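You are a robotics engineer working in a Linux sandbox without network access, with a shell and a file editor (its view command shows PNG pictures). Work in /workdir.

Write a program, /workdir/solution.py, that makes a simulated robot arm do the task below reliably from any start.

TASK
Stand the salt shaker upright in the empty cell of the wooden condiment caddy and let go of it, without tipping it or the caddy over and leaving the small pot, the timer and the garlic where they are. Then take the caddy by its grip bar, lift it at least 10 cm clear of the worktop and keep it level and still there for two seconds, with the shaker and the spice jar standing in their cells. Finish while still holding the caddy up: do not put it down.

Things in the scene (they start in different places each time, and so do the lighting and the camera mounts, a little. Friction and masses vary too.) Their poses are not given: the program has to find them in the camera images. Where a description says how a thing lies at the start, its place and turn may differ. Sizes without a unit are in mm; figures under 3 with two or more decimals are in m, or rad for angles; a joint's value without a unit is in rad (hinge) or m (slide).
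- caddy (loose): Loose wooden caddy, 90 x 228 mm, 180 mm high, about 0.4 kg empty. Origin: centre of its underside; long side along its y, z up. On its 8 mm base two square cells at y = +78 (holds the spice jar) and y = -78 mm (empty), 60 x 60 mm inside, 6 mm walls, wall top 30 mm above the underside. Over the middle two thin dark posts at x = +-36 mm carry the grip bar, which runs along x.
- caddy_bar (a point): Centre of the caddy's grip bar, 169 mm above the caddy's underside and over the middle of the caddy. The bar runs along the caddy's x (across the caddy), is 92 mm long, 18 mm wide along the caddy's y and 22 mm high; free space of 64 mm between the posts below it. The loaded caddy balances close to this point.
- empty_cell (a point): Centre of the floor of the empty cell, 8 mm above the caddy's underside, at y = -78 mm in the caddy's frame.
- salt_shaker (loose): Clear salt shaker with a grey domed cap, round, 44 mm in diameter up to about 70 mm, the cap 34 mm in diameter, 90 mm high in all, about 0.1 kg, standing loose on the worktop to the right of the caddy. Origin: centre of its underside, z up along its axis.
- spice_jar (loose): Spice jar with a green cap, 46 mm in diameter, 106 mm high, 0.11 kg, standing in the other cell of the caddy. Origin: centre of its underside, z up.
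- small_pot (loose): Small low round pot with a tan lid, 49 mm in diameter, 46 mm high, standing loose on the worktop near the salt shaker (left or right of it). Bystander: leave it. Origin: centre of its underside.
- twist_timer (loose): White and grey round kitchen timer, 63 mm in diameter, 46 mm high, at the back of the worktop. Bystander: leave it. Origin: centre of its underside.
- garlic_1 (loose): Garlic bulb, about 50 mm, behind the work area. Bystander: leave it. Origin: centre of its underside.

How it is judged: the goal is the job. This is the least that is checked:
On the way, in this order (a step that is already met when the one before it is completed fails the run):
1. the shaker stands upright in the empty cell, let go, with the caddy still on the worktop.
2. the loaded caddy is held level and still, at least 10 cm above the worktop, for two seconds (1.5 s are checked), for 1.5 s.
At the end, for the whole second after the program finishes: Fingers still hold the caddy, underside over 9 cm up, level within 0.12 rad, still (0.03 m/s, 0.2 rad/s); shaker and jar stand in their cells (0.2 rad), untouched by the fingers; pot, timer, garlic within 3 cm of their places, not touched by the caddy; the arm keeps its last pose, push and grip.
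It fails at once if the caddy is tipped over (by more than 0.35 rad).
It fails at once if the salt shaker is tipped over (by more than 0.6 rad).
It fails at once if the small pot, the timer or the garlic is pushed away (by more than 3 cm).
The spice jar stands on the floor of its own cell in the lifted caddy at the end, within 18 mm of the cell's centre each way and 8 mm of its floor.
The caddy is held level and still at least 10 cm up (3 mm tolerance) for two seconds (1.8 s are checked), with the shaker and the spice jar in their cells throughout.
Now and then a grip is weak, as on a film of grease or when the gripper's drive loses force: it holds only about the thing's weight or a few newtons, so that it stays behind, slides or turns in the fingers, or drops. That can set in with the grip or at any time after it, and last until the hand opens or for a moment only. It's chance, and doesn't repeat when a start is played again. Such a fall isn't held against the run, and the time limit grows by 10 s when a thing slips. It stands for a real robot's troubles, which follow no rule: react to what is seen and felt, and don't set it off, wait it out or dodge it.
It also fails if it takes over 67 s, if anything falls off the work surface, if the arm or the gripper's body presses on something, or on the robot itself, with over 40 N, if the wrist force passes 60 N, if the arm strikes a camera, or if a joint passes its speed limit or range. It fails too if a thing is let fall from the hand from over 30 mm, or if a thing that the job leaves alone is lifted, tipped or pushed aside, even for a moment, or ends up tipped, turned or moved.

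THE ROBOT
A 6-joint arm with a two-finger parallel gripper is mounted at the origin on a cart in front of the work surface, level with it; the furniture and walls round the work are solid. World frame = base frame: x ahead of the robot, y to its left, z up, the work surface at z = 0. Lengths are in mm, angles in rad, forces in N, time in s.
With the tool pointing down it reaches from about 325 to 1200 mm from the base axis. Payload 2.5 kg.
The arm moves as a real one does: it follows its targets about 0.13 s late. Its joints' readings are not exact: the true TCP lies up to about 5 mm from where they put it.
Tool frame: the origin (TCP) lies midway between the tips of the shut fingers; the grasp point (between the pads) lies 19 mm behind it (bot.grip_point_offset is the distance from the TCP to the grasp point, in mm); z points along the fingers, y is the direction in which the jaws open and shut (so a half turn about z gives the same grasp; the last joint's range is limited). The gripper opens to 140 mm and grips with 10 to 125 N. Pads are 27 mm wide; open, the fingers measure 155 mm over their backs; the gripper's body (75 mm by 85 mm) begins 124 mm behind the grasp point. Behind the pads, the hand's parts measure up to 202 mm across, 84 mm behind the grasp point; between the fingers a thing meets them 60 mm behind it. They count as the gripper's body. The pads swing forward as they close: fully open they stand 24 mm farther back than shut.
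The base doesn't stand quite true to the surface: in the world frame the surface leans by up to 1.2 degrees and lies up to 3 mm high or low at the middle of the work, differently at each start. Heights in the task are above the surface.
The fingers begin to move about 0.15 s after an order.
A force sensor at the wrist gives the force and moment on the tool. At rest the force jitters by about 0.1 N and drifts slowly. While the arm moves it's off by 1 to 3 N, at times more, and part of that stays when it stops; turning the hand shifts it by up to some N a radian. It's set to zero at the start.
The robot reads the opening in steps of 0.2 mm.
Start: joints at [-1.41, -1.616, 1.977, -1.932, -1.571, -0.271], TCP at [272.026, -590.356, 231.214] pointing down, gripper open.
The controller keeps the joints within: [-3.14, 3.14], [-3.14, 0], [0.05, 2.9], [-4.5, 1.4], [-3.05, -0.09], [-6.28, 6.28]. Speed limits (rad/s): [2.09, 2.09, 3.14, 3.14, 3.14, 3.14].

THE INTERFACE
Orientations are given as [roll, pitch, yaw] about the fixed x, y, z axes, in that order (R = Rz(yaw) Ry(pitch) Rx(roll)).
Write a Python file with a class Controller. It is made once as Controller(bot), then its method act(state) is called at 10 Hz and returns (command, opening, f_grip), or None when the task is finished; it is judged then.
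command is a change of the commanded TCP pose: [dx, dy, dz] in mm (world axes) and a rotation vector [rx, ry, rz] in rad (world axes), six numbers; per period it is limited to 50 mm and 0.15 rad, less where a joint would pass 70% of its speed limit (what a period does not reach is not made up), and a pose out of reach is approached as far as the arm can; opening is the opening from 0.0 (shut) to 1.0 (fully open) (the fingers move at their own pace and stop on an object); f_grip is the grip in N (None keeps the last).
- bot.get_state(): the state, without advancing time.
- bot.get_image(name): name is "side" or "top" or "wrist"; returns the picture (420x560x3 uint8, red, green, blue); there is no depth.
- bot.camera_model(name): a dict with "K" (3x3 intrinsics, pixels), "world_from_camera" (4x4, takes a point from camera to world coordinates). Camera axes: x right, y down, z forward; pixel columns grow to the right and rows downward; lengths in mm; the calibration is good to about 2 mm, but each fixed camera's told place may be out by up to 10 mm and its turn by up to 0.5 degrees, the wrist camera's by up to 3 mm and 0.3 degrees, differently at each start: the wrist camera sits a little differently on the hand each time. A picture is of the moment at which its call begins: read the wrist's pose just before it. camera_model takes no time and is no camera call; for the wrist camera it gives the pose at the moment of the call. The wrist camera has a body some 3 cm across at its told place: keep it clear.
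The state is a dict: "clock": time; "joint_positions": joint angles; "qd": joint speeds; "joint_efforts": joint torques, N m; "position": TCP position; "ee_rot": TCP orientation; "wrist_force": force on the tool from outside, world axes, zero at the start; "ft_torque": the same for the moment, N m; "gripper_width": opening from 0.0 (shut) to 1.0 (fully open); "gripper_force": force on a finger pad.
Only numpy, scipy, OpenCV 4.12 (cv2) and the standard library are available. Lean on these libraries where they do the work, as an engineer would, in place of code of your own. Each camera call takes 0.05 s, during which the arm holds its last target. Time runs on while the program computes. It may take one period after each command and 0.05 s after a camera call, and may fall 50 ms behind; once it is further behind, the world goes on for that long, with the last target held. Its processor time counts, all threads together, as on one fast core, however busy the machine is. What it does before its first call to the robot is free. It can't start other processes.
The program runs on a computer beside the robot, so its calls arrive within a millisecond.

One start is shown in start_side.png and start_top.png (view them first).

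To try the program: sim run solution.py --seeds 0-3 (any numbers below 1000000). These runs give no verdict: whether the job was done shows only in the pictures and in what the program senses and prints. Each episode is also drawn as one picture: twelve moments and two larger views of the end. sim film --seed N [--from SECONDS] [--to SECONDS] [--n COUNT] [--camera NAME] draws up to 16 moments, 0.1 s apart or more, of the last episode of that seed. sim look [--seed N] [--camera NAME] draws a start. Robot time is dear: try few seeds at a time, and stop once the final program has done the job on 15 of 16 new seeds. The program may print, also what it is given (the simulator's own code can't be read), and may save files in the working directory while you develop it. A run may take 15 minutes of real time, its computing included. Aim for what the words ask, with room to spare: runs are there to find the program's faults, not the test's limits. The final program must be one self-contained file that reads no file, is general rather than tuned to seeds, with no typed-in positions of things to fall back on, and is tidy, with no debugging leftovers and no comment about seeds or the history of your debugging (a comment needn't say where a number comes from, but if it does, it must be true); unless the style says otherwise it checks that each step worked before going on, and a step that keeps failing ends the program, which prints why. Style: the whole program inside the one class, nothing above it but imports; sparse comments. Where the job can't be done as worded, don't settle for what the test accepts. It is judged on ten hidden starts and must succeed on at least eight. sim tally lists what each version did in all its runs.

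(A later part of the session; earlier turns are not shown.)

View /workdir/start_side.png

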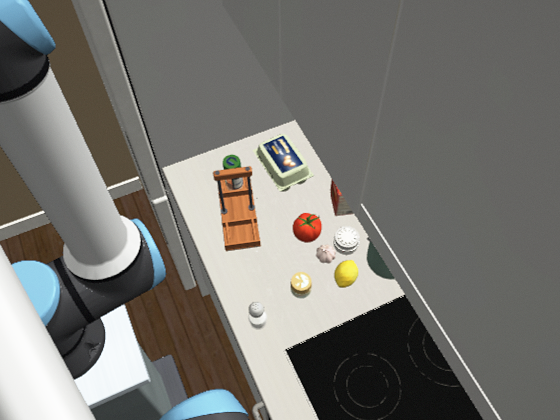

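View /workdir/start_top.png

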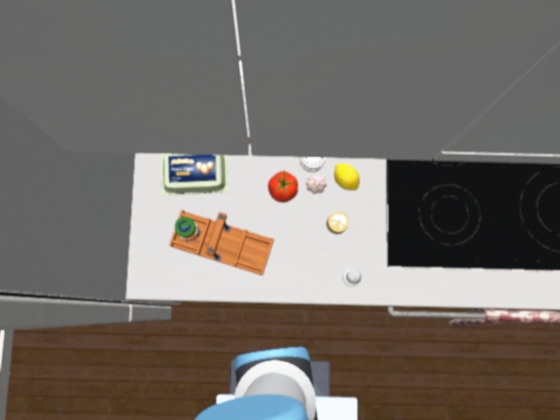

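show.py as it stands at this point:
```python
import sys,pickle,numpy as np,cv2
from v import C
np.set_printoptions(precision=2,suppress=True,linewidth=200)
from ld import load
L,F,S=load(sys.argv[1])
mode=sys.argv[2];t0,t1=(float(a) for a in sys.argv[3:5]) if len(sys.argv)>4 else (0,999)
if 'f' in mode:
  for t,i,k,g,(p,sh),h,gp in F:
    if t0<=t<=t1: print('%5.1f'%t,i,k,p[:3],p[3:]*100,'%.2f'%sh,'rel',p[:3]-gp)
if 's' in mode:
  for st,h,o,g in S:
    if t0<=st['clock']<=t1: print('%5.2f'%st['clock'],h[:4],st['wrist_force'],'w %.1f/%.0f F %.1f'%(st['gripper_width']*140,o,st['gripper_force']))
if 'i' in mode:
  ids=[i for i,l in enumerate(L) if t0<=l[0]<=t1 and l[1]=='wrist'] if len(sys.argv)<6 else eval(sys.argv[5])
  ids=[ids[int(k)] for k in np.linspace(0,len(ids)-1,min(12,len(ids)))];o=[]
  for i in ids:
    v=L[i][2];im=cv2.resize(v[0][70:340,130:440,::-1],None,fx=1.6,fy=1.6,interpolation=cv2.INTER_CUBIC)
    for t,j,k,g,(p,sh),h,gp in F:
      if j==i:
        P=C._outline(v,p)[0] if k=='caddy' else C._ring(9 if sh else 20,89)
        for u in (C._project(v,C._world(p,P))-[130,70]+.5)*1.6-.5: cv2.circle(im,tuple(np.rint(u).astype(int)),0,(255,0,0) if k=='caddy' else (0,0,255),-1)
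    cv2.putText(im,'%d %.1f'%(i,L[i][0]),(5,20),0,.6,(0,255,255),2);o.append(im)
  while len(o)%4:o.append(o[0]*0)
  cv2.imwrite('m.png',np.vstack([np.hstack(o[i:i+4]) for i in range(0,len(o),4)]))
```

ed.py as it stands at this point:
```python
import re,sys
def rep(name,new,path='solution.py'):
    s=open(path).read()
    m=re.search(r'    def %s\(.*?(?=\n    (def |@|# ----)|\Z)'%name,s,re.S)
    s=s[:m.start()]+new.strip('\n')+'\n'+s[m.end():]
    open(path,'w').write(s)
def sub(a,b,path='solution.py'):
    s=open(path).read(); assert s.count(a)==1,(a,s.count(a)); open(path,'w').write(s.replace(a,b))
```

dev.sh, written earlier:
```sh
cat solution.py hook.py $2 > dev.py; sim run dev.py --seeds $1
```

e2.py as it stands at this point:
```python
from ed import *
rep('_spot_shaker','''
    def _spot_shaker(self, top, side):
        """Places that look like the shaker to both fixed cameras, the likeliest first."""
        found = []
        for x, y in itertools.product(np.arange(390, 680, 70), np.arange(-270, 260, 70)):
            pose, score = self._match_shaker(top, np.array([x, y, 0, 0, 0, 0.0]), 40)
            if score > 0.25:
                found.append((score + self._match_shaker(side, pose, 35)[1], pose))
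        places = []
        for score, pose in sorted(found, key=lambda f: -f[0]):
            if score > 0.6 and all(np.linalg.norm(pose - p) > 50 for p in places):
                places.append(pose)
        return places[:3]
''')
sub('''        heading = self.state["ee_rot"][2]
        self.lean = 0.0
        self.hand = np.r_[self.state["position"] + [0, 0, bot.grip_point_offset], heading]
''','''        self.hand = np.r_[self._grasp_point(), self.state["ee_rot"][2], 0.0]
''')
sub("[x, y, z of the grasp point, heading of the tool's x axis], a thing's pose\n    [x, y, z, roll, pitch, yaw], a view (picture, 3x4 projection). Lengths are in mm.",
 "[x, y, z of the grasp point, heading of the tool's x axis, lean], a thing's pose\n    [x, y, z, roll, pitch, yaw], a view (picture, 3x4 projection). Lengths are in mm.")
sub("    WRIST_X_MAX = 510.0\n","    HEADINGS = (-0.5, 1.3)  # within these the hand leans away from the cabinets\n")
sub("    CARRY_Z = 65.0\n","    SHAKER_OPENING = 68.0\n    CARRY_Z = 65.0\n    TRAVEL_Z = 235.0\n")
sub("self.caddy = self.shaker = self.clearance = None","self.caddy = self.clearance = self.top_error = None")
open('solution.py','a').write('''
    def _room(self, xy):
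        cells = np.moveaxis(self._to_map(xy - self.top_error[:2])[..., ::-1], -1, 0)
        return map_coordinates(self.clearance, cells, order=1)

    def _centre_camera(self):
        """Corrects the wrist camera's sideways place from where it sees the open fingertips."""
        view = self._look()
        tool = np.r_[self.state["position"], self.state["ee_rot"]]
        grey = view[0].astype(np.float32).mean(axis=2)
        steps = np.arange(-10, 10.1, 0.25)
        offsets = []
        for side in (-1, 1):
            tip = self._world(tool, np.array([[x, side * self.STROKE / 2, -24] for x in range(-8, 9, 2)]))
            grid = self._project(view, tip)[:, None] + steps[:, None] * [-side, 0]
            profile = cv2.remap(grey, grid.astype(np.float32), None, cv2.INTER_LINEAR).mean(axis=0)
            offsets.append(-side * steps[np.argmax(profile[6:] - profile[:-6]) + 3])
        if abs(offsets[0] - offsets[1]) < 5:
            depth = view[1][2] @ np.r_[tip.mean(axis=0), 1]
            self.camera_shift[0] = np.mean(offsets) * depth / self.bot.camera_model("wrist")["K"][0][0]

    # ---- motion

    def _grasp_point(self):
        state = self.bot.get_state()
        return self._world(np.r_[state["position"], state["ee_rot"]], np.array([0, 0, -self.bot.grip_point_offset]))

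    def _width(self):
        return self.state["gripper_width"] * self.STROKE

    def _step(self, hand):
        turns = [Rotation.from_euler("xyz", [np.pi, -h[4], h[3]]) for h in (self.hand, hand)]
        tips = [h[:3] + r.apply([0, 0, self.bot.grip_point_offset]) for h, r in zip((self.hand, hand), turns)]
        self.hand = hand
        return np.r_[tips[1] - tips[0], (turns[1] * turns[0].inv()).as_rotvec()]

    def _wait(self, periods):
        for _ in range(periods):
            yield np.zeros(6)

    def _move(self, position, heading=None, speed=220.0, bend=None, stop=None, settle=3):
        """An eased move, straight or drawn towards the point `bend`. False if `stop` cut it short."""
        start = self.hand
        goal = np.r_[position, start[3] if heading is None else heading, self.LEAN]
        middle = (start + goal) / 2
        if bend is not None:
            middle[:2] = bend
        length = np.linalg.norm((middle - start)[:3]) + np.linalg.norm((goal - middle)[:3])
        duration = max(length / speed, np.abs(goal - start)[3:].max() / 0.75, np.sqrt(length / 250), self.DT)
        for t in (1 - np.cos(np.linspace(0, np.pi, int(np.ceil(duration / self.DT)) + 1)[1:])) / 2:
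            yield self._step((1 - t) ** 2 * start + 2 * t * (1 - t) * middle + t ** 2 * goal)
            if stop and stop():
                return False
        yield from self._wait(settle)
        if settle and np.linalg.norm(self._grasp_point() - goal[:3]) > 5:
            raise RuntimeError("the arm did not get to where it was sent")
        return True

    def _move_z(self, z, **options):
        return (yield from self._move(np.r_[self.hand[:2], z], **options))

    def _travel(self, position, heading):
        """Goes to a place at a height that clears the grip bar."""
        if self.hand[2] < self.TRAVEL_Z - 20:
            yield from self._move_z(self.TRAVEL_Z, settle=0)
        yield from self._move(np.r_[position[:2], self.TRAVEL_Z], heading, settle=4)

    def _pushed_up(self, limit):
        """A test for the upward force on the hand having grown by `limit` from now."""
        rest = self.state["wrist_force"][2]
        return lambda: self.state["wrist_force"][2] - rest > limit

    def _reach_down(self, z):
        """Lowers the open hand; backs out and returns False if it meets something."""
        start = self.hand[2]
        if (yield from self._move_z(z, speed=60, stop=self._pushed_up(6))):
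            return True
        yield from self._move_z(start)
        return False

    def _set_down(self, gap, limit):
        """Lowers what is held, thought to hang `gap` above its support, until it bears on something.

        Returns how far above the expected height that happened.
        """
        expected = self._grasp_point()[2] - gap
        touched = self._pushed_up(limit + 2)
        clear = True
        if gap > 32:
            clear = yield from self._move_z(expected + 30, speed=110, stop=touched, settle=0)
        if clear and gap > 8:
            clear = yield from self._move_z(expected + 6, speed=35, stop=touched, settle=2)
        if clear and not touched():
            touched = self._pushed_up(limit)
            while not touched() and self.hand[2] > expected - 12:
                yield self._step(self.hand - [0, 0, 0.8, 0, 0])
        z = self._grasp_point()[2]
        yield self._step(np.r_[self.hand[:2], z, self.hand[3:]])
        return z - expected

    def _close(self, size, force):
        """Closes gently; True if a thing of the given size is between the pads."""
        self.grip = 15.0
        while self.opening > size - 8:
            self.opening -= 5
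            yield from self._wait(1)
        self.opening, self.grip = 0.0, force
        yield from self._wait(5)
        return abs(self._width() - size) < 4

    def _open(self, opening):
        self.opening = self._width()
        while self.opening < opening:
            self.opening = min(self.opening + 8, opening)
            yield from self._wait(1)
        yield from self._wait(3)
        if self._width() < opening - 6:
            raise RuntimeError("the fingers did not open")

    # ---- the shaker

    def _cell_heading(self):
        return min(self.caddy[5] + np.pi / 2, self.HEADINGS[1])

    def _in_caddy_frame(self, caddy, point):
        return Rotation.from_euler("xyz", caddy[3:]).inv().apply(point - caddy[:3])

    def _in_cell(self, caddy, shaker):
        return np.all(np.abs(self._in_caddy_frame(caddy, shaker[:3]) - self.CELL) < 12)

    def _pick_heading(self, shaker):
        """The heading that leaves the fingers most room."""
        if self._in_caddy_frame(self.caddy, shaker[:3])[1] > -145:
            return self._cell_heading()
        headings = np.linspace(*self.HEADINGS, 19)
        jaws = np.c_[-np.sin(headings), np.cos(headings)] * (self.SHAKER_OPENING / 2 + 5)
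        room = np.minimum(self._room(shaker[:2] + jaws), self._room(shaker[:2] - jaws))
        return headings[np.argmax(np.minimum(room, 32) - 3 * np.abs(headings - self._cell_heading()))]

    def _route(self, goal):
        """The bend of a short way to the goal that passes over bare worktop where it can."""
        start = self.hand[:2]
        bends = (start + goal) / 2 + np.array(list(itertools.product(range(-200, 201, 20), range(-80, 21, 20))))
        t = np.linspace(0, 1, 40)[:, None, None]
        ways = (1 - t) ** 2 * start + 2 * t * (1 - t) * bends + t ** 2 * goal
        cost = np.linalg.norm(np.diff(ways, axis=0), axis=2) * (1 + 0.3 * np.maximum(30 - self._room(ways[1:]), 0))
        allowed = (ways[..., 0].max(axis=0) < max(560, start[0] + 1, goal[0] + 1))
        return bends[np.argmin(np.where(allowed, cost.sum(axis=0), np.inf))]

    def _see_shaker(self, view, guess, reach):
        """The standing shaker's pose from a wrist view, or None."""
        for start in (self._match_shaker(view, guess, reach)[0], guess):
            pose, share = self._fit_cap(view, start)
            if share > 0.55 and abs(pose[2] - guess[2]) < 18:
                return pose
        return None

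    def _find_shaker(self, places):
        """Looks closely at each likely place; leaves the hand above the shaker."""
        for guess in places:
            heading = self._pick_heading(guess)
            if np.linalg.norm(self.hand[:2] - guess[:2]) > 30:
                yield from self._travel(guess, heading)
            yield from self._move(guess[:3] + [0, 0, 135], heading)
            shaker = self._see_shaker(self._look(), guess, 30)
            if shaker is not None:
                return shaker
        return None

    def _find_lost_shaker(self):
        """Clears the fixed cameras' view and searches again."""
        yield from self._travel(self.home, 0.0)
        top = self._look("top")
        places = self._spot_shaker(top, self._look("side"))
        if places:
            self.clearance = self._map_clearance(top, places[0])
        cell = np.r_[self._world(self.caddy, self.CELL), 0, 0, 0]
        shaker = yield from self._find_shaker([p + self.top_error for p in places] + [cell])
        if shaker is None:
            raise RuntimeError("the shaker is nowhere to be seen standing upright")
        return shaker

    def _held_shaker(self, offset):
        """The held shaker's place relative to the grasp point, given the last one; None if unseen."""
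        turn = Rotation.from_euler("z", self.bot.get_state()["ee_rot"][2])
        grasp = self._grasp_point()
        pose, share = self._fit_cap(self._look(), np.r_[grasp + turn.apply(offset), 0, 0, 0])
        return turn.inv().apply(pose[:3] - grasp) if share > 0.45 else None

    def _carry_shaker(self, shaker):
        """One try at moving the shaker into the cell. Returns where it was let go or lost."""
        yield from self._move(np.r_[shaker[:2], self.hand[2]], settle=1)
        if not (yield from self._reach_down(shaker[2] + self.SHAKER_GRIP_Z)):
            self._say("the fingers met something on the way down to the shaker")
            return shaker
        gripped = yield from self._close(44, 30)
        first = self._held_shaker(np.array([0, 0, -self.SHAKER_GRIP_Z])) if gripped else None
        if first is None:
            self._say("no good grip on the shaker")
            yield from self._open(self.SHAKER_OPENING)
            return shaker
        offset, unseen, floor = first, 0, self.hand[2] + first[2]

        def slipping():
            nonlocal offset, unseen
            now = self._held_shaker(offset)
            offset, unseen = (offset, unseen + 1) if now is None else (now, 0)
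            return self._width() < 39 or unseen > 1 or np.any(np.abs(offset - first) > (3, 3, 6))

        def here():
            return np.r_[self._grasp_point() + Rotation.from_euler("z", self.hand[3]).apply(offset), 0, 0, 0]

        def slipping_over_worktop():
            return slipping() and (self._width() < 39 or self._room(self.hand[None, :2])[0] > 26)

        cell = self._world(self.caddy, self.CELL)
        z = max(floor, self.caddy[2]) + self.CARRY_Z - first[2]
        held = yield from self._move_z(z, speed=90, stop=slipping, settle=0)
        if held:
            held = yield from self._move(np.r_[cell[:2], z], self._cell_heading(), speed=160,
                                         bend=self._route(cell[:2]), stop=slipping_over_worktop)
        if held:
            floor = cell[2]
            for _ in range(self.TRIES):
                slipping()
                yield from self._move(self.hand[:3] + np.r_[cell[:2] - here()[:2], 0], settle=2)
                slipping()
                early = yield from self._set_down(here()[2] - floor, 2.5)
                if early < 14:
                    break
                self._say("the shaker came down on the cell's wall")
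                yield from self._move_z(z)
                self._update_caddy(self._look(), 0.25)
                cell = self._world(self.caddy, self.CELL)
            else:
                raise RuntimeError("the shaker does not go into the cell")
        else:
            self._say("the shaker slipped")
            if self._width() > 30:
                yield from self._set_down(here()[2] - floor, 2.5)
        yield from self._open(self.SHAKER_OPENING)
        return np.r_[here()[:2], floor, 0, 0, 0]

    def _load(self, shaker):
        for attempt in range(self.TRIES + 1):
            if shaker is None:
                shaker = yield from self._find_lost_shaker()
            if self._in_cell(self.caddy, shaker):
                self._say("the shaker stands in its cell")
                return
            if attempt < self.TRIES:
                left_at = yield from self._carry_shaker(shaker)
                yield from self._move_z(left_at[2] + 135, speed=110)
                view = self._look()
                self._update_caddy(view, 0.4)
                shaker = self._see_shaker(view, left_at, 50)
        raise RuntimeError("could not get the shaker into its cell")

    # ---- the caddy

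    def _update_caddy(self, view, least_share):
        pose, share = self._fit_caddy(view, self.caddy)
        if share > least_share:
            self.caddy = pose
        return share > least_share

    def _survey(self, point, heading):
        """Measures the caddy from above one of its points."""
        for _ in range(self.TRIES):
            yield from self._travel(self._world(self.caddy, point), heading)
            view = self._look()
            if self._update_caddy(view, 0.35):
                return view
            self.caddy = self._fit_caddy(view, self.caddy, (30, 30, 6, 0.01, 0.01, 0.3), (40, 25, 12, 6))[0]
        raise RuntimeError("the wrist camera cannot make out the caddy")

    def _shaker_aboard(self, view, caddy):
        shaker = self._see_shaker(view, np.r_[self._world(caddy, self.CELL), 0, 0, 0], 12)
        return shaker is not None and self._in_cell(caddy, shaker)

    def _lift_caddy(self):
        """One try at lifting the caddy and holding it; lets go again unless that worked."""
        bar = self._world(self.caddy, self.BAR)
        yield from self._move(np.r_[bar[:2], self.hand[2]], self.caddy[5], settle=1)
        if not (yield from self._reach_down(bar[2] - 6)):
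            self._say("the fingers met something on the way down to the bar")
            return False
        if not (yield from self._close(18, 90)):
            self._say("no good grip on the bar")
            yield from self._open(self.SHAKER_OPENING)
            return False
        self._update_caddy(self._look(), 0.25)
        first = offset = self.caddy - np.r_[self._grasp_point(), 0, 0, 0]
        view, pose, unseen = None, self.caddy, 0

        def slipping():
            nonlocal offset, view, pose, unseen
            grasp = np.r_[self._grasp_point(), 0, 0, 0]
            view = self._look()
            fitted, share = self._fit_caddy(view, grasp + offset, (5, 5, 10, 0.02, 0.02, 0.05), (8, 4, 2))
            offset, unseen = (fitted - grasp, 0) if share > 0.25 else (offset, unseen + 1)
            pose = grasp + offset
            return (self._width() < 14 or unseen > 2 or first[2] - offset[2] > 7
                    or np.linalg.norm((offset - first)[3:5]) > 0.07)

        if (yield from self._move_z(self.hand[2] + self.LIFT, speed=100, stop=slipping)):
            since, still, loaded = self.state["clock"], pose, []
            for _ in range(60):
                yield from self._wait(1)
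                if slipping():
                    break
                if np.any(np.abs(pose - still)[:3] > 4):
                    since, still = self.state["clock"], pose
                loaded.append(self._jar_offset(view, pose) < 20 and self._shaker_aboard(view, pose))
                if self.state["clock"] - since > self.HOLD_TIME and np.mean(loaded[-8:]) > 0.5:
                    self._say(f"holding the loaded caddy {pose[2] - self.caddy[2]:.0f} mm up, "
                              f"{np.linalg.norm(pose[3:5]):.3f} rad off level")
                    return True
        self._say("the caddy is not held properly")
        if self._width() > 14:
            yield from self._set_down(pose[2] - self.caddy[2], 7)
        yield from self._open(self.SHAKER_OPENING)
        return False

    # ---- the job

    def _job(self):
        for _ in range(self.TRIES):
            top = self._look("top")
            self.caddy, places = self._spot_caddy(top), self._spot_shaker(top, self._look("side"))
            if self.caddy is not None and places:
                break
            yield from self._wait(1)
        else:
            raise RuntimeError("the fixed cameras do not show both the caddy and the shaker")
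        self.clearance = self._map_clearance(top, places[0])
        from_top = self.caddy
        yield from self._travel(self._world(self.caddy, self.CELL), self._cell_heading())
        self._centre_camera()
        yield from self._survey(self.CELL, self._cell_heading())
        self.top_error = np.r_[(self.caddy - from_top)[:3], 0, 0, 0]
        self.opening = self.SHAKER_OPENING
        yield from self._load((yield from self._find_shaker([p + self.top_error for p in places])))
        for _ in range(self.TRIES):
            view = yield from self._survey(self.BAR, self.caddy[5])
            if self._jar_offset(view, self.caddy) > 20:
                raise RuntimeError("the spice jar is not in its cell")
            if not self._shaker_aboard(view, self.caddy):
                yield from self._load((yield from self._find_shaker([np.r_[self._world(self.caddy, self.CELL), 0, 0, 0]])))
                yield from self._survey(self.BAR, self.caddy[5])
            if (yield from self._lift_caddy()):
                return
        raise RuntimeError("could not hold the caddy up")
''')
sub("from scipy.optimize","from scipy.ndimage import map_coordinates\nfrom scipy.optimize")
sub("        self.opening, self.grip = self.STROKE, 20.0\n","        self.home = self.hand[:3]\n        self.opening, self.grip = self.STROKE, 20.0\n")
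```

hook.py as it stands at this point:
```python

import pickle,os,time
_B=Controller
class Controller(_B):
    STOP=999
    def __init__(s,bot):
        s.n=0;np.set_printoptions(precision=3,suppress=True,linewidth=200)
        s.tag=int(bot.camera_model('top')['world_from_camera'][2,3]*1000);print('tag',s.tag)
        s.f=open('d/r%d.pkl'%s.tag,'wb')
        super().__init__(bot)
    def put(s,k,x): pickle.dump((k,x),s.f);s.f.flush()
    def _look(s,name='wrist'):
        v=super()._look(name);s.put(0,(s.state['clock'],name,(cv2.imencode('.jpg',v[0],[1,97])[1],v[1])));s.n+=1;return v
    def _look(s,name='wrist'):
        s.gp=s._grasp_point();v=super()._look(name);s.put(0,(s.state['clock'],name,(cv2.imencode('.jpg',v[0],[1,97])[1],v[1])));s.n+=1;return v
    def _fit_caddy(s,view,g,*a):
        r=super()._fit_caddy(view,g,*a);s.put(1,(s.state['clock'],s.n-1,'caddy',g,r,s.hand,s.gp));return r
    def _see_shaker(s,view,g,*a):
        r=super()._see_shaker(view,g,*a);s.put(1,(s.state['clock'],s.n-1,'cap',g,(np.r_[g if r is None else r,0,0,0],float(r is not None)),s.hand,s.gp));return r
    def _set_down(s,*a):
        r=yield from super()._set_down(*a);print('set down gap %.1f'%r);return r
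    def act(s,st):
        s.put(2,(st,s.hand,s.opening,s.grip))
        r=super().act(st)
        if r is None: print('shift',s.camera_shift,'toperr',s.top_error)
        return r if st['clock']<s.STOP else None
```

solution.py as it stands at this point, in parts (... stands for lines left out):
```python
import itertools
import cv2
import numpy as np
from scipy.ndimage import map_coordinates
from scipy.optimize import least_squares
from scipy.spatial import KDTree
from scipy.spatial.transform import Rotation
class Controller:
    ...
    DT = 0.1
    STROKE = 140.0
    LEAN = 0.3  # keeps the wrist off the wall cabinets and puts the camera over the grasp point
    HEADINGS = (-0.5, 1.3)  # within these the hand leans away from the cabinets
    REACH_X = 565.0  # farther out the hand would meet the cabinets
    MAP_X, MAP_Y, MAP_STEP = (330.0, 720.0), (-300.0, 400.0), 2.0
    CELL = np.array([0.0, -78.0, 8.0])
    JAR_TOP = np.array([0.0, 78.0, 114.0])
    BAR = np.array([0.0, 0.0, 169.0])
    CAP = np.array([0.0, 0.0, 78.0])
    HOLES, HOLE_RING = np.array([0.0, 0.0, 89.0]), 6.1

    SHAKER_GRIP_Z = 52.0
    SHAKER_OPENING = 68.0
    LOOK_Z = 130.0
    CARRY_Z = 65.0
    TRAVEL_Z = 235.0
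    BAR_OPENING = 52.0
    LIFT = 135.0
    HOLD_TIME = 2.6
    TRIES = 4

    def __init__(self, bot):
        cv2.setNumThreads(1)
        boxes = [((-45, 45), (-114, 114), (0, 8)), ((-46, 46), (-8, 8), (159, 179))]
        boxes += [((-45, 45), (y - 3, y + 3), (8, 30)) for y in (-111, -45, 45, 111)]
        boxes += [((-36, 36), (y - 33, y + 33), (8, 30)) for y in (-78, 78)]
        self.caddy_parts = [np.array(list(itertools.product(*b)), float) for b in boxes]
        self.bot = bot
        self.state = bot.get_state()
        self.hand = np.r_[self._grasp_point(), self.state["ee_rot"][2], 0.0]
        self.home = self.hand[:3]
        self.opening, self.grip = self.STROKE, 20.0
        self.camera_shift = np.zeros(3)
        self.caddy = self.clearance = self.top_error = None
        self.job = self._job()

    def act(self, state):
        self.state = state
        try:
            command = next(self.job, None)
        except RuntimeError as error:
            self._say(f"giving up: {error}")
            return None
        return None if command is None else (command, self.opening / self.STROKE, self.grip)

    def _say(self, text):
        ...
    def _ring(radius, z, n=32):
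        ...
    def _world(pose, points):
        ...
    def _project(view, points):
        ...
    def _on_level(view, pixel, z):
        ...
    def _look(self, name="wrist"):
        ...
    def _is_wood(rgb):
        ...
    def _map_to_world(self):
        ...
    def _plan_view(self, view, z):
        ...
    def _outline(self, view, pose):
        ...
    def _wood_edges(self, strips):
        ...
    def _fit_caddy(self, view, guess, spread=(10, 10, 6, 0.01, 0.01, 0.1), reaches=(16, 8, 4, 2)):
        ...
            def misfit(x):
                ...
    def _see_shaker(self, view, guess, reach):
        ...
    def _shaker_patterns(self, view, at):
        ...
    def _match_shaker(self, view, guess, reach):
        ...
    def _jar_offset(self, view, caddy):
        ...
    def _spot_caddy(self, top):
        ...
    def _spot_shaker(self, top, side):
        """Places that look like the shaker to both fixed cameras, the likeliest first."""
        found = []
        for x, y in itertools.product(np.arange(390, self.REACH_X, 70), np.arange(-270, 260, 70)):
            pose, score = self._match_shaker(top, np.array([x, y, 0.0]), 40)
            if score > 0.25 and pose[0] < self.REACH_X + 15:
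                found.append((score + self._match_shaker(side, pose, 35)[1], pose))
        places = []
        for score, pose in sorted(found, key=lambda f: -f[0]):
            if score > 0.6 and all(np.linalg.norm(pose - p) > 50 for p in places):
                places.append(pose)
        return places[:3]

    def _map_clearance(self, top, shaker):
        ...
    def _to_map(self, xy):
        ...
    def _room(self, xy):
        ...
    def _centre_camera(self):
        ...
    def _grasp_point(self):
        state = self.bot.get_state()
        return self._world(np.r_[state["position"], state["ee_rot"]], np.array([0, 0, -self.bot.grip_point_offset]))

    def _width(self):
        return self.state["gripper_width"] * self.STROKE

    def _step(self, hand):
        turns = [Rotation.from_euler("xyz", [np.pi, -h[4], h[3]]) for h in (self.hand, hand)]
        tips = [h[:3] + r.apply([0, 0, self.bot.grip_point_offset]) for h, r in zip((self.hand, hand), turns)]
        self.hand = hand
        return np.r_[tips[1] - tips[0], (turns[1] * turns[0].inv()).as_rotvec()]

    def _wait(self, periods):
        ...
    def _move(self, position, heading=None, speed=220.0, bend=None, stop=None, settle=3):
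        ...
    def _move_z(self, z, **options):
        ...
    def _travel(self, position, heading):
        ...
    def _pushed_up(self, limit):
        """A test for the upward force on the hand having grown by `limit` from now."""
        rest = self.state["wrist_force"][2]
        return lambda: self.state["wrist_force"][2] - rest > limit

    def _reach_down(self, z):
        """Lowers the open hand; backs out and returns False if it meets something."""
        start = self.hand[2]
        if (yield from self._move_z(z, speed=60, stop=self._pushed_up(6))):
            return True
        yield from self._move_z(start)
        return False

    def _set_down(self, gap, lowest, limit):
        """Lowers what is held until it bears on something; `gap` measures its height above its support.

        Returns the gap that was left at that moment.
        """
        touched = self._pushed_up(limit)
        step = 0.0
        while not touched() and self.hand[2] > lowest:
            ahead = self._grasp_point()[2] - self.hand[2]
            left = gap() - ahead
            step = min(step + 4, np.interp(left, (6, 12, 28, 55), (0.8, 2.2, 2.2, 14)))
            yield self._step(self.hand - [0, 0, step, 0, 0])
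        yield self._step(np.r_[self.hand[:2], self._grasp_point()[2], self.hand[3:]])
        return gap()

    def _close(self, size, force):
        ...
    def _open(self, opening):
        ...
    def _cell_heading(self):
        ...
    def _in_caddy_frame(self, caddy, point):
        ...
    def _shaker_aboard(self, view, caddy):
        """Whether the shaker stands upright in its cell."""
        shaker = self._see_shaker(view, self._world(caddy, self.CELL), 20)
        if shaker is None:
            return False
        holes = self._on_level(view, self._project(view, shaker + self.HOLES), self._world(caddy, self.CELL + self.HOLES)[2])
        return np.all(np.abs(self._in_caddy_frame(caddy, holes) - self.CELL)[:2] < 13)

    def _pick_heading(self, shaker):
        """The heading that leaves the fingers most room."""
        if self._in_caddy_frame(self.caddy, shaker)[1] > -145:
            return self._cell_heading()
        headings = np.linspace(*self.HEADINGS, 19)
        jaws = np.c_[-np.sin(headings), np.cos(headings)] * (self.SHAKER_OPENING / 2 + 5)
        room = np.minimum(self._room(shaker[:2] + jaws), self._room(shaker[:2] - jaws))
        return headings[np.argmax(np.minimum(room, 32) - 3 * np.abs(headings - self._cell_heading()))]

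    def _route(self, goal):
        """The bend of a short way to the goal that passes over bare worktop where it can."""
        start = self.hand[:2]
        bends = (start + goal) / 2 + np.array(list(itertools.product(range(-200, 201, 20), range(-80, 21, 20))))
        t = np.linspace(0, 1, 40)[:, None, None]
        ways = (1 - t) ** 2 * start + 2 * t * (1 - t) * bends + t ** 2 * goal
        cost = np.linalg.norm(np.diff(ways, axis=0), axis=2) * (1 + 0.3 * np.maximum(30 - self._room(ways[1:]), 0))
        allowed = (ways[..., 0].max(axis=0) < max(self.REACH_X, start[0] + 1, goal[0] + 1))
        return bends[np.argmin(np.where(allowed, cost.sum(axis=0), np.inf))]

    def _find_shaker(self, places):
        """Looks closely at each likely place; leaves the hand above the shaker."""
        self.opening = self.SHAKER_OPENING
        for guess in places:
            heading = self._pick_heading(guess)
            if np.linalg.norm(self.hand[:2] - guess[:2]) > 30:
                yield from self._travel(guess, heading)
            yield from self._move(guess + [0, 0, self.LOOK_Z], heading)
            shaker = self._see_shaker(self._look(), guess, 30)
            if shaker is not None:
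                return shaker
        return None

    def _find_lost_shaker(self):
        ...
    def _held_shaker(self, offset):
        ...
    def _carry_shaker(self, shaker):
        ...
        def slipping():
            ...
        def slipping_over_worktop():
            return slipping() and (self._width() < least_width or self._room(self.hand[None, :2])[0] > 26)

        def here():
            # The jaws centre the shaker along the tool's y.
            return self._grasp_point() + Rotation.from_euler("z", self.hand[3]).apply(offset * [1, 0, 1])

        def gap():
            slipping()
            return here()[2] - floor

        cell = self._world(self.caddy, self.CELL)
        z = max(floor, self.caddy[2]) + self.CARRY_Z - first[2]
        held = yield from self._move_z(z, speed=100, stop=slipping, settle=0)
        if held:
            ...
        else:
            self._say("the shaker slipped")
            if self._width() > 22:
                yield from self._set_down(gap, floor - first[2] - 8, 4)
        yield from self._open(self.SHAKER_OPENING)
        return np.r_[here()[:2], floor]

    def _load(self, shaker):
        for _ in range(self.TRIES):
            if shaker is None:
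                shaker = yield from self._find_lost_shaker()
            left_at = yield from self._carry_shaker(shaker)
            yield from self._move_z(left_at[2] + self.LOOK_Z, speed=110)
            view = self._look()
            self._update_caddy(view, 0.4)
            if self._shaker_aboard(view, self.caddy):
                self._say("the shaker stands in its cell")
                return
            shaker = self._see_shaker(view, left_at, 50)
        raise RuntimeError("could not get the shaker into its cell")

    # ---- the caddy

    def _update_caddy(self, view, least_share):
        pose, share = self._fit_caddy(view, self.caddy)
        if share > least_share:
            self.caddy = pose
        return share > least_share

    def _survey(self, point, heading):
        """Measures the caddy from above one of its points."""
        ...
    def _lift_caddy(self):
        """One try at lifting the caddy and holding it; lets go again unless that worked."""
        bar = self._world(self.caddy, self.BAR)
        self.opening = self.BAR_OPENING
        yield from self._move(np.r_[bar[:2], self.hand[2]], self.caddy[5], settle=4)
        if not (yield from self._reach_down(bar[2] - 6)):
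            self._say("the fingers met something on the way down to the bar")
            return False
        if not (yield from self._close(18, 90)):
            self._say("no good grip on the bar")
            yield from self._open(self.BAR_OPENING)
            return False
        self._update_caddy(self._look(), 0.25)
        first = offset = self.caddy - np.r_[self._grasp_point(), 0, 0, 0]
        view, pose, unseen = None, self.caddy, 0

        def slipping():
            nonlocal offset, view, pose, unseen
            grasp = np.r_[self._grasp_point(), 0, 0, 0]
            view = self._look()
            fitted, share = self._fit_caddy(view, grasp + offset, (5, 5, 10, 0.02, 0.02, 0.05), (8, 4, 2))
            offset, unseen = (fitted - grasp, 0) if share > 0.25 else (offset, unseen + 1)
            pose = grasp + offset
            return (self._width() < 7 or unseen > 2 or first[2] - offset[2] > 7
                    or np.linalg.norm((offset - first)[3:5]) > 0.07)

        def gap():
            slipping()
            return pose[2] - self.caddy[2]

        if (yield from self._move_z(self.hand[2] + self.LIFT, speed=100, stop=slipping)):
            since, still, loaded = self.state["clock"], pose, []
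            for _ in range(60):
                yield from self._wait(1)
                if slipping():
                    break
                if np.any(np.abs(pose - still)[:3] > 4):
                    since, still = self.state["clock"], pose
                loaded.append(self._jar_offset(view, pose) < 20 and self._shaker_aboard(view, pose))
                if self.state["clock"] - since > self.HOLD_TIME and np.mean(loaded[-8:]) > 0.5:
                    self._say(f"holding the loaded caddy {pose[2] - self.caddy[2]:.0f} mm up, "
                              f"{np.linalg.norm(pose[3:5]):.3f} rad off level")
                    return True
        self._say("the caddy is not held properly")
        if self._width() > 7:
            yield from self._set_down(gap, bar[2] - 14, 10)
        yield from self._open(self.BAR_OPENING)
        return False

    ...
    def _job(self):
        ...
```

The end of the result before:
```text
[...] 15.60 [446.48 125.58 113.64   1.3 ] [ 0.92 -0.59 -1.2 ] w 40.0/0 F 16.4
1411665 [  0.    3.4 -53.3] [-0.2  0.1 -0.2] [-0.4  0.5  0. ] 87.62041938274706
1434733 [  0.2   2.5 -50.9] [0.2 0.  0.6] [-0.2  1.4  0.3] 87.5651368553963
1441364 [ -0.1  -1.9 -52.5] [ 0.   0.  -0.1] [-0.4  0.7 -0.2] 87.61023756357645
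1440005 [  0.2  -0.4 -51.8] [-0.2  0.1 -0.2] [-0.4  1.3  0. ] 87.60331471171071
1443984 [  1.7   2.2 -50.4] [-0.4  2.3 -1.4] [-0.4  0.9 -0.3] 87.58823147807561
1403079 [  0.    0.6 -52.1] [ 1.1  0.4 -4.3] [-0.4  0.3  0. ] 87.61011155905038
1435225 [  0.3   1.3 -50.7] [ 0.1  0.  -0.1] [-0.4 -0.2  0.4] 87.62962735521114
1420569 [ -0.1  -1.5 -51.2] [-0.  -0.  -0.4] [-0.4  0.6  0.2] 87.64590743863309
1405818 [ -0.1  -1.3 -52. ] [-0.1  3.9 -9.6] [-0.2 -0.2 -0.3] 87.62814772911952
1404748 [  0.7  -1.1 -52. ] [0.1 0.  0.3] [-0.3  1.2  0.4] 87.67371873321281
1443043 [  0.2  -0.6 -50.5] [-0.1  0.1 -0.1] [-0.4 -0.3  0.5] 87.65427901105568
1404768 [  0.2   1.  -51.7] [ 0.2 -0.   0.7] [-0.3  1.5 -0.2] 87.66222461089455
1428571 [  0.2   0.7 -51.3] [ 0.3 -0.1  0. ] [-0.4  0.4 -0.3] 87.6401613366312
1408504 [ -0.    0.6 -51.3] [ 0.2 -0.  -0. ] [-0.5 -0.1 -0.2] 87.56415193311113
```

```bash
cd /workdir; python3 show.py 1403079 f 9.8 16.3 | cut -c1-100;  python3 show.py 1403079 s 10 16.3 | awk '{print $1,$(NF-2),$NF}' | paste - - - -
```

```text
  9.8 9 cap [426.09 -66.11  14.  ] [0. 0. 0.] 1.00 rel [  1.5   -0.   -56.21]
 10.0 10 cap [426.14 -66.16  28.07] [0. 0. 0.] 1.00 rel [  1.48   0.01 -56.26]
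 10.2 11 cap [426.17 -66.19  40.71] [0. 0. 0.] 1.00 rel [  1.49   0.01 -56.26]
 10.3 12 cap [426.18 -66.19  49.44] [0. 0. 0.] 1.00 rel [  1.49  -0.01 -56.27]
 10.4 13 cap [425.87 -65.48  53.  ] [0. 0. 0.] 1.00 rel [  1.49   0.01 -56.22]
 10.6 14 cap [423.63 -60.38  53.43] [0. 0. 0.] 1.00 rel [  1.5    0.01 -56.21]
 10.8 15 cap [418.48 -47.74  53.46] [0. 0. 0.] 1.00 rel [  1.48   0.03 -56.23]
 10.9 16 cap [411.55 -28.56  53.25] [0. 0. 0.] 1.00 rel [  1.45   0.05 -56.45]
 11.1 17 cap [404.63  -4.97  53.32] [0. 0. 0.] 1.00 rel [  1.43   0.12 -56.33]
 11.2 18 cap [399.38  20.51  53.15] [0. 0. 0.] 1.00 rel [  1.41   0.21 -56.48]
 11.3 19 cap [396.89  45.5   53.03] [0. 0. 0.] 1.00 rel [  1.42   0.28 -56.54]
 11.5 20 cap [397.34  68.04  53.39] [0. 0. 0.] 1.00 rel [  1.42   0.38 -56.21]
 11.7 21 cap [400.06  86.61  53.33] [0. 0. 0.] 1.00 rel [  1.43   0.46 -56.27]
 11.8 22 cap [403.65 100.32  53.38] [0. 0. 0.] 1.00 rel [  1.39   0.53 -56.25]
 11.9 23 cap [406.61 108.64  53.26] [0. 0. 0.] 1.00 rel [  1.4    0.55 -56.35]
 12.2 24 cap [408.05 112.2   53.25] [0. 0. 0.] 1.00 rel [  1.37   0.57 -56.36]
 12.4 25 cap [407.81 111.53  53.32] [0. 0. 0.] 1.00 rel [  1.38   0.57 -56.27]
 12.6 26 cap [407.8  111.25  52.8 ] [0. 0. 0.] 1.00 rel [  1.39   0.56 -56.27]
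 12.8 27 cap [407.83 111.21  48.73] [0. 0. 0.] 1.00 rel [  1.39   0.56 -56.26]
 12.9 28 cap [407.76 111.23  41.19] [0. 0. 0.] 1.00 rel [  1.4    0.54 -56.26]
 13.1 29 cap [407.66 111.27  33.68] [0. 0. 0.] 1.00 rel [  1.39   0.58 -56.26]
 13.2 30 cap [407.66 111.27  29.05] [0. 0. 0.] 1.00 rel [  1.38   0.59 -56.28]
 13.3 31 cap [407.68 111.26  26.  ] [0. 0. 0.] 1.00 rel [  1.38   0.57 -56.29]
 13.5 32 cap [407.7  111.26  23.74] [0. 0. 0.] 1.00 rel [  1.38   0.57 -56.26]
 13.7 33 cap [407.7  111.26  21.53] [0. 0. 0.] 1.00 rel [  1.37   0.58 -56.27]
 13.8 34 cap [407.7  111.26  19.31] [0. 0. 0.] 1.00 rel [  1.39   0.55 -56.27]
 13.9 35 cap [407.7  111.26  17.16] [0. 0. 0.] 1.00 rel [  1.39   0.56 -56.21]
 14.1 36 cap [407.7  111.26  14.97] [0. 0. 0.] 1.00 rel [  1.39   0.57 -56.22]
 14.2 37 cap [407.71 111.26  12.74] [0. 0. 0.] 1.00 rel [  1.38   0.57 -56.27]
 14.4 38 cap [407.7  111.26  10.56] [0. 0. 0.] 1.00 rel [  1.4    0.57 -56.23]
 14.6 39 cap [407.69 111.26   8.38] [0. 0. 0.] 1.00 rel [  1.39   0.56 -56.26]
 14.7 40 cap [407.69 111.26   6.6 ] [0. 0. 0.] 1.00 rel [  1.37   0.58 -56.28]
 14.8 41 cap [407.69 111.26   5.16] [0. 0. 0.] 1.00 rel [  1.39   0.56 -56.28]
 15.0 42 cap [407.69 111.26   4.09] [0. 0. 0.] 1.00 rel [  1.37   0.58 -56.27]
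 15.2 43 cap [407.7  111.26   3.17] [0. 0. 0.] 1.00 rel [  1.38   0.59 -56.29]
 15.3 44 cap [407.7  111.26   2.38] [0. 0. 0.] 1.00 rel [  1.39   0.57 -56.25]
 15.4 45 cap [407.7  111.26   1.58] [0. 0. 0.] 1.00 rel [  1.38   0.56 -56.27]
 15.6 46 cap [407.7  111.26   0.77] [0. 0. 0.] 1.00 rel [  1.4    0.57 -56.25]
 15.8 47 cap [407.7  111.26  -0.01] [0. 0. 0.] 1.00 rel [  1.38   0.58 -56.26]
 15.9 48 cap [407.7  111.25  -0.87] [0. 0. 0.] 1.00 rel [  1.37   0.56 -56.34]
 16.1 49 cap [408.38 111.26  -0.45] [0. 0. 0.] 1.00 rel [  1.25   0.7  -55.51]
10.00 39.9/0 15.8	10.15 39.9/0 15.8	10.30 39.9/0 15.8	10.45 39.9/0 15.8
10.60 39.9/0 15.8	10.75 39.9/0 15.8	10.90 39.9/0 15.8	11.05 39.9/0 15.8
11.20 39.9/0 15.8	11.35 39.9/0 15.8	11.50 39.9/0 15.8	11.65 39.9/0 15.8
11.80 39.9/0 15.8	11.95 39.9/0 15.8	12.10 39.9/0 15.8	12.20 39.9/0 15.8
12.35 39.9/0 15.8	12.45 39.9/0 15.8	12.60 39.9/0 15.8	12.75 39.9/0 15.8
12.90 39.9/0 15.8	13.05 39.9/0 15.8	13.20 39.9/0 15.8	13.35 39.9/0 15.8
13.50 39.9/0 15.8	13.65 39.9/0 15.8	13.80 39.9/0 15.8	13.95 39.9/0 15.8
14.10 39.9/0 15.8	14.25 39.9/0 15.8	14.40 39.9/0 15.8	14.55 39.9/0 15.8
14.70 39.9/0 15.8	14.85 39.9/0 15.8	15.00 39.9/0 15.8	15.15 39.9/0 15.8
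15.30 39.9/0 15.8	15.45 39.9/0 15.8	15.60 39.9/0 15.8	15.75 39.9/0 15.8
15.90 39.9/0 15.9	16.05 39.9/0 17.9	16.15 39.9/0 18.2	16.30 39.9/48 16.2
```

```bash
cd /workdir; python3 show.py 1403079 fs 8.3 9.9 | cut -c1-100; cat > x.py <<'E'
def _c(s,sh):
    yield from s._move(np.r_[sh[:2],s.hand[2]],settle=1)
    for z in (84,76,68,60,52,44,36,28):
        yield from s._move_z(sh[2]+z,settle=1)
        yield from s._close(44,16); w=s._width(); o=s._held_shaker(np.array([0,0,-z]))
        s.grip=40; yield from s._wait(3)
        print(z,round(w,1),o,round(s._width(),1),s._held_shaker(np.array([0,0,-z])))
        yield from s._open(53)
    raise RuntimeError('done')
Controller._carry_shaker=_c
E
sh dev.sh 14 x.py
```

```text
  9.2 5 cap [425.12 -66.61  -7.24] [0. 0. 0.] 1.00 rel [  0.38  -0.41 -52.05]
  9.4 6 cap [425.1  -66.48  -7.17] [0. 0. 0.] 1.00 rel [  0.5   -0.39 -52.33]
  9.6 7 cap [425.96 -66.29  -6.83] [0. 0. 0.] 1.00 rel [  1.23  -0.09 -55.77]
  9.7 8 cap [426.02 -66.04   1.28] [0. 0. 0.] 1.00 rel [  1.51  -0.03 -56.23]
  9.8 9 cap [426.09 -66.11  14.  ] [0. 0. 0.] 1.00 rel [  1.5   -0.   -56.21]
 8.35 [424.64 -66.12  44.69   0.7 ] [0.64 0.12 0.03] w 58.3/53 F 0.0
 8.45 [424.64 -66.12  44.69   0.7 ] [ 0.48 -0.04  0.17] w 53.3/48 F 0.0
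 8.55 [424.64 -66.12  44.69   0.7 ] [0.56 0.11 0.16] w 48.3/43 F 0.0
 8.65 [424.64 -66.12  44.69   0.7 ] [ 0.64 -0.26 -0.06] w 43.3/38 F 0.2
 8.75 [424.64 -66.12  44.69   0.7 ] [-0.53  0.51  3.51] w 41.0/33 F 14.5
 8.85 [424.64 -66.12  44.69   0.7 ] [-0.77  0.41  3.54] w 41.0/0 F 15.5
 8.95 [424.64 -66.12  44.69   0.7 ] [-0.49  0.5   3.66] w 41.0/0 F 15.5
 9.05 [424.64 -66.12  44.69   0.7 ] [-0.57  0.68  3.5 ] w 41.0/0 F 15.5
 9.15 [424.64 -66.12  44.69   0.7 ] [-0.47  0.41  3.5 ] w 41.0/0 F 15.5
 9.25 [424.64 -66.12  44.69   0.7 ] [-0.59  0.38  3.62] w 41.0/0 F 15.5
 9.40 [424.64 -66.12  47.91   0.7 ] [ 0.45  0.48 -1.43] w 40.8/0 F 15.7
 9.55 [424.64 -66.12  56.93   0.7 ] [ 0.97 -1.07 -1.03] w 39.9/0 F 15.8
 9.70 [424.64 -66.12  69.96   0.7 ] [ 0.59 -0.53 -2.54] w 39.9/0 F 15.8
 9.85 [424.64 -66.12  84.42   0.7 ] [-0.11 -0.43 -0.73] w 39.9/0 F 15.8
seed 14: ran (25.55 s)
  peaks (forces smoothed over 0.04 s; joint_speed as a share of its limit): {'wrist_N': 8.4, 'joint_speed': 0.31}
  printed:
    tag 1405818
    84 32.4 [ -0.067   0.32  -83.728] 30.8 [ -0.041   0.283 -84.406]
    76 33.4 [ -0.146   0.653 -76.168] 31.6 [ -0.097   0.38  -76.699]
    68 35.5 [ -0.064   0.981 -67.953] 33.5 [  0.007   0.863 -68.651]
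    60 37.7 [ -0.18    1.088 -60.493] 35.8 [ -0.065   1.034 -60.228]
    52 39.9 [ -0.164   1.241 -51.71 ] 38.1 [ -0.043   1.249 -52.053]
    44 41.0 [ -0.196   1.231 -44.521] 39.4 [ -0.042   1.231 -44.146]
    36 41.1 [ -0.083   1.177 -35.579] 39.9 [ -0.043   1.2   -36.209]
    28 41.3 [ -0.014   1.164 -28.503] 40.2 [  0.096   1.13  -27.994]
     24.2 s  giving up: done
    shift [1.721 0.    0.   ] toperr [ 3.237 -7.541 -6.797]
seed 14 drawn, picture: /workdir/pics/film_41_14.png
1 run
```

```bash
cd /workdir; echo "Controller.STOP=16" > x.py; sh dev.sh 10-11 x.py | grep -v peaks; sh dev.sh 14 x.py| grep -v peaks; for t in 1443984 1403079 1405818; do python3 show.py $t f 9 16 | awk '{print $NF}' | tr '\n' ' '; echo; done
```

```text
seed 10: ran (17.35 s)
  printed:
    tag 1443984
seed 11: ran (17.35 s)
  printed:
    tag 1403079
seed 10 drawn, picture: /workdir/pics/film_43_10.png
seed 11 drawn, picture: /workdir/pics/film_43_11.png
2 run
seed 14: ran (17.35 s)
  printed:
    tag 1405818
    set down gap 1.0
seed 14 drawn, picture: /workdir/pics/film_44_14.png
1 run
-50.44] -50.74] -50.53] -50.55] -50.53] -50.55] -50.45] -50.53] -50.54] -50.52] -50.49] -50.53] -50.58] -50.56] ] -50.57] -50.62] ] -50.55] -50.37] -50.48] ] -50.53] -50.67] -50.54] -50.55] ] ] -50.46] -50.35] -50.29] -50.53] -50.41] -50.46] 
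-52.05] -52.33] ] -52.43] -52.44] -52.51] -52.46] ] -51.83] -52.23] -52.46] -52.42] -52.44] -52.38] ] ] -52.38] -52.32] -52.49] -52.57] -52.57] ] -52.22] -52.22] ] -52.37] -52.36] ] -52.24] -52.18] -52.25] -52.25] -52.23] -52.25] -52.27] -52.29] ] -52.25] -52.24] -52.21] ] -52.22] -52.22] -52.22] 
-51.98] -52.06] ] -51.99] -51.82] -51.87] ] -51.99] -51.98] -51.94] -52.28] -52.58] -52.63] -52.22] -52.58] -52.32] ] -52.05] -52.18] -52.48] -52.27] -52.25] -52.27] -52.31] -52.31] ] -52.26] -52.24] -52.29] -52.14] -52.04] ] -52.13] -52.12] ] -52.09] -52.11] -52.12] ] -52.09] -52.12] ]
```

```bash
cd /workdir; cat > e8.py <<'E'
from ed import *
sub("        self.state = state\n","        self.state = state\n        self.recent_push = self.recent_push[-4:] + [state[\"wrist_force\"][2]]\n")
sub("        self.camera_shift = np.zeros(3)\n","        self.recent_push = []\n        self.camera_shift = np.zeros(3)\n")
sub('rest = self.state["wrist_force"][2]','rest = np.median(self.recent_push)')
sub("self._pushed_up(6)","self._pushed_up(8)")
sub("LIFT = 135.0","LIFT = 125.0")
sub("    BAR_OPENING","    BAR_GRIP_DEPTH = 13.0\n    BAR_OPENING")
sub("np.arange(390, self.REACH_X, 70)","np.linspace(400, self.REACH_X - 15, 3)")
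sub("np.array([x, y, 0.0]), 40)","np.array([x, y, 0.0]), 45)")
rep('_set_down','''
    def _set_down(self, gap, limit):
        """Lowers what is held until it bears on something. Returns the gap that was left then.

        `gap` measures the thing's height above its support, and is None once it has left the hand.
        """
        touched = self._pushed_up(limit)
        step, spare = 0.0, 11.0
        while True:
            ahead = self._grasp_point()[2] - self.hand[2]
            left = gap()
            if left is None or touched() or spare < 0:
                break
            step = min(step + 4, np.interp(left - ahead, (6, 12, 28, 55), (0.8, 2.2, 2.2, 14)))
            spare -= step * (left < 4)
            yield self._step(self.hand - [0, 0, step, 0, 0])
        yield self._step(np.r_[self.hand[:2], self._grasp_point()[2], self.hand[3:]])
        return left
''')
sub('''            left = gap()
            if left is None or touched() or spare < 0:
''','''            left = gap()
            if left is None or touched() or spare < 0:
''')
sub('''    def _step(self, hand):''','''    def _grip_is_slack(self):
        return self.state["gripper_force"] < 0.3 * self.grip

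    def _step(self, hand):''')
sub('''    def _pick_heading(self, shaker):''','''    def _from_bar(self, xy):
        """Horizontal distance from the grip bar."""
        c, s = np.cos(self.caddy[5]), np.sin(self.caddy[5])
        x, y = np.moveaxis((xy - self.caddy[:2]) @ np.array([[c, -s], [s, c]]), -1, 0)
        return np.hypot(np.maximum(np.abs(x) - 46, 0), y)

    def _pick_heading(self, shaker):''')
sub("self._in_caddy_frame(self.caddy, shaker)[1] > -145","self._from_bar(shaker[:2]) < 115")
sub('''        allowed = (ways[..., 0].max(axis=0) < max(self.REACH_X, start[0] + 1, goal[0] + 1))
        return bends[np.argmin(np.where(allowed, cost.sum(axis=0), np.inf))]
''','''        trespass = np.maximum(ways[..., 0] - self.REACH_X, 0) + np.maximum(76 - self._from_bar(ways), 0)
        return bends[np.argmin(cost.sum(axis=0) + 1000 * trespass.sum(axis=0))]

    def _free_spot(self, xy):
        """The nearest place on the worktop where the shaker can be put down and gripped again."""
        if self._room(xy[None])[0] > 25:
            return xy
        spots = xy + np.array(list(itertools.product(range(-200, 201, 8), repeat=2)))
        good = (self._room(spots) > 34) & (self._from_bar(spots) > 115) & (spots[:, 0] < self.REACH_X)
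        if not good.any():
            raise RuntimeError("there is no free place to put the shaker down")
        return min(spots[good], key=lambda spot: np.linalg.norm(spot - xy))
''')
rep('_carry_shaker','''
    def _grip_shaker(self, shaker):
        """Returns the gripped shaker's place relative to the grasp point, or None with the hand open."""
        height = self.SHAKER_GRIP_Z + (6 if self._from_bar(shaker[:2]) < 115 else 0)
        yield from self._move(np.r_[shaker[:2], self.hand[2]], settle=1)
        if not (yield from self._reach_down(shaker[2] + height)):
            self._say("the fingers met something on the way down to the shaker")
            return None
        gripped = yield from self._close(41, 16)
        offset = self._held_shaker(np.array([0, 0, -height])) if gripped else None
        if offset is None:
            self._say("no good grip on the shaker")
            yield from self._open(self.SHAKER_OPENING)
        return offset

    def _carry_shaker(self, first):
        """Takes the gripped shaker to the cell, or to a free spot if it slips. Returns where it was left."""
        steady = offset = first
        unseen = 0

        def lost():
            return self._width() < 22

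        def slipping():
            nonlocal offset, unseen
            now = self._held_shaker(offset)
            offset, unseen = (offset, unseen + 1) if now is None else (now, 0)
            return lost() or self._grip_is_slack() or unseen > 1 or np.any(np.abs(offset - steady) > (3, 3, 5))

        def foot():
            # The shaker pivots between the fingertips, so its foot swings against its cap.
            swing = 0.6 * (offset - first)
            local = [first[0] - swing[0], -swing[1], offset[2]]
            return self._grasp_point() + Rotation.from_euler("z", self.hand[3]).apply(local)

        def gap():
            slipping()
            return None if lost() else foot()[2] - goal[2]

        origin = foot()
        goal = cell = self._world(self.caddy, self.CELL)
        for _ in range(self.TRIES):
            arrived = True
            if np.linalg.norm((goal - foot())[:2]) > 6:
                z = max(origin[2], self.caddy[2]) + self.CARRY_Z - offset[2]
                heading = self._cell_heading() if goal is cell else None
                arrived = ((yield from self._move_z(z, speed=100, stop=slipping, settle=0))
                           and (yield from self._move(np.r_[goal[:2], z], heading, speed=140, stop=slipping,
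                                                      bend=self._route(goal[:2]), settle=2)))
            if arrived:
                if goal is cell:
                    yield from self._move(self.hand[:3] + np.r_[(goal - foot())[:2], 0], settle=1)
                left = yield from self._set_down(gap, 5)
                if left is None or left < 12:
                    break
                self._say("the shaker came down on something")
            else:
                self._say("the shaker slipped")
                yield from self._wait(2)
                if gap() is None or foot()[2] < origin[2] + 6:
                    break
            steady, at = offset, foot()[:2]
            goal = np.r_[at if np.linalg.norm(at - origin[:2]) < 10 else self._free_spot(at), origin[2]]
            if not arrived and np.linalg.norm(cell[:2] - at) < np.linalg.norm(goal[:2] - at):
                goal = cell
        else:
            raise RuntimeError("the shaker cannot be set down")
        yield from self._open(self.SHAKER_OPENING)
        return np.r_[foot()[:2], goal[2]]
''')
rep('_load','''
    def _load(self, shaker):
        for _ in range(self.TRIES):
            if shaker is None:
                shaker = yield from self._find_lost_shaker()
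            offset = yield from self._grip_shaker(shaker)
            if offset is not None:
                shaker = yield from self._carry_shaker(offset)
            yield from self._move_z(max(shaker[2] + self.LOOK_Z, self.hand[2]), speed=110)
            view = self._look()
            self._update_caddy(view, 0.4)
            if self._shaker_aboard(view, self.caddy):
                self._say("the shaker stands in its cell")
                return
            shaker = self._see_shaker(view, shaker, 70)
            if shaker is not None:
                shaker = yield from self._find_shaker([shaker])
        raise RuntimeError("could not get the shaker into its cell")
''')
sub('''            if np.linalg.norm(self.hand[:2] - guess[:2]) > 30:
''','''            if np.linalg.norm(self.hand[:2] - guess[:2]) > 25:
''')
sub("self._reach_down(bar[2] - 6)","self._reach_down(bar[2] - self.BAR_GRIP_DEPTH)")
sub('''(self._width() < 7 or unseen > 2 or first[2] - offset[2] > 7
''','''(self._width() < 7 or self._grip_is_slack() or unseen > 2 or first[2] - offset[2] > 6
''')
sub('''            return pose[2] - self.caddy[2]
''','''            return None if self._width() < 7 else height()
''')
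sub('''        def gap():
            slipping()
            return None if self._width() < 7''','''        def height():
            base = self.caddy_parts[0]
            return (self._world(pose, base) - self._world(self.caddy, base))[:, 2].min()

        def gap():
            slipping()
            return None if self._width() < 7''')
sub('''        if self._width() > 7:
            yield from self._set_down(gap, bar[2] - 14, 10)
''','''        yield from self._set_down(gap, 10)
''')
sub("if np.any(np.abs(pose - still)[:3] > 4):","if np.any(np.abs(pose - still)[:3] > 3) or height() < 105:")
sub("{pose[2] - self.caddy[2]:.0f} mm up","{height():.0f} mm up")
E
python3 e8.py; sed -i "s/print('set down gap %.1f'%r)/print('set down gap',r)/" hook.py
cat > inj.py <<'E'
_H=Controller
class Controller(_H):
    # fault injection: part the fingers for some periods when a condition is first met
    PLAN={1418772:('shaker',lambda s,c:s.hand[1]>-60,3),1411665:('caddy',lambda s,c:s.hand[2]>265,3),
          1428571:('shaker',lambda s,c:s.hand[2]>48,9),1408504:('caddy',lambda s,c:s.hand[2]>158,8)}
    k=None;ph=None
    def _carry_shaker(s,*a):
        s.ph='shaker';r=yield from super()._carry_shaker(*a);s.ph=None;return r
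    def _lift_caddy(s):
        s.ph='caddy';r=yield from super()._lift_caddy();s.ph=None;return r
    def act(s,st):
        r=super().act(st);ph,c,n=s.PLAN[s.tag]
        if r is None: return r
        if s.k is None and s.ph==ph and s.opening==0 and st['gripper_force']>10 and c(s,st): s.k=n;s.w=s._width()+3.5;print('INJECT',st['clock'])
        if s.k and s.opening==0:
            s.k-=1;return r[0],s.w/140,r[2]
        if s.k: s.k=0
        return r
E
sh dev.sh 0-1 inj.py; sh dev.sh 3-4 inj.py
```

```text
seed 0: ran (42.95 s)
  peaks (forces smoothed over 0.04 s; joint_speed as a share of its limit): {'wrist_N': 21.81, 'joint_speed': 0.49}
  printed:
    tag 1418772
    INJECT 12.2
     12.5 s  the shaker slipped
    set down gap -1.1474795755109088
     29.6 s  the shaker stands in its cell
     41.6 s  holding the loaded caddy 124 mm up, 0.016 rad off level
    shift [1.642 0.    0.   ] toperr [-7.079  1.162 -0.405]
seed 1: ran (40.3 s)
  peaks (forces smoothed over 0.04 s; joint_speed as a share of its limit): {'wrist_N': 16.87, 'joint_speed': 0.46}
  printed:
    tag 1411665
    set down gap 0.8695907895958088
     20.1 s  the shaker stands in its cell
     26.6 s  the caddy is not held properly
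    set down gap -0.02061717936604257
    INJECT 36.15
     36.5 s  the caddy is not held properly
    set down gap None
     38.9 s  giving up: the spice jar is not in its cell
    shift [-1.251  0.     0.   ] toperr [  7.656 -10.387  -3.365]
seed 0 drawn, picture: /workdir/pics/film_46_0.png
seed 1 drawn, picture: /workdir/pics/film_46_1.png
2 run
seed 3: ran (37.05 s)
  peaks (forces smoothed over 0.04 s; joint_speed as a share of its limit): {'wrist_N': 26.39, 'joint_speed': 0.48}
  printed:
    tag 1428571
    INJECT 9.25
      9.6 s  the shaker slipped
    set down gap 2.8103529026800134
     24.2 s  the shaker stands in its cell
     35.7 s  holding the loaded caddy 123 mm up, 0.016 rad off level
    shift [1.016 0.    0.   ] toperr [ 1.129 11.03  -6.949]
seed 4: ran (39.75 s)
  peaks (forces smoothed over 0.04 s; joint_speed as a share of its limit): {'wrist_N': 24.07, 'joint_speed': 0.5}
  printed:
    tag 1408504
    set down gap 1.2817780601105548
     19.1 s  the shaker stands in its cell
    INJECT 26.15
     26.4 s  the caddy is not held properly
    set down gap -0.2272723217021353
     38.4 s  holding the loaded caddy 124 mm up, 0.017 rad off level
    shift [0.86 0.   0.  ] toperr [ 5.948 -1.285 -2.695]
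seed 3 drawn, picture: /workdir/pics/film_48_3.png
seed 4 drawn, picture: /workdir/pics/film_48_4.png
2 run
```

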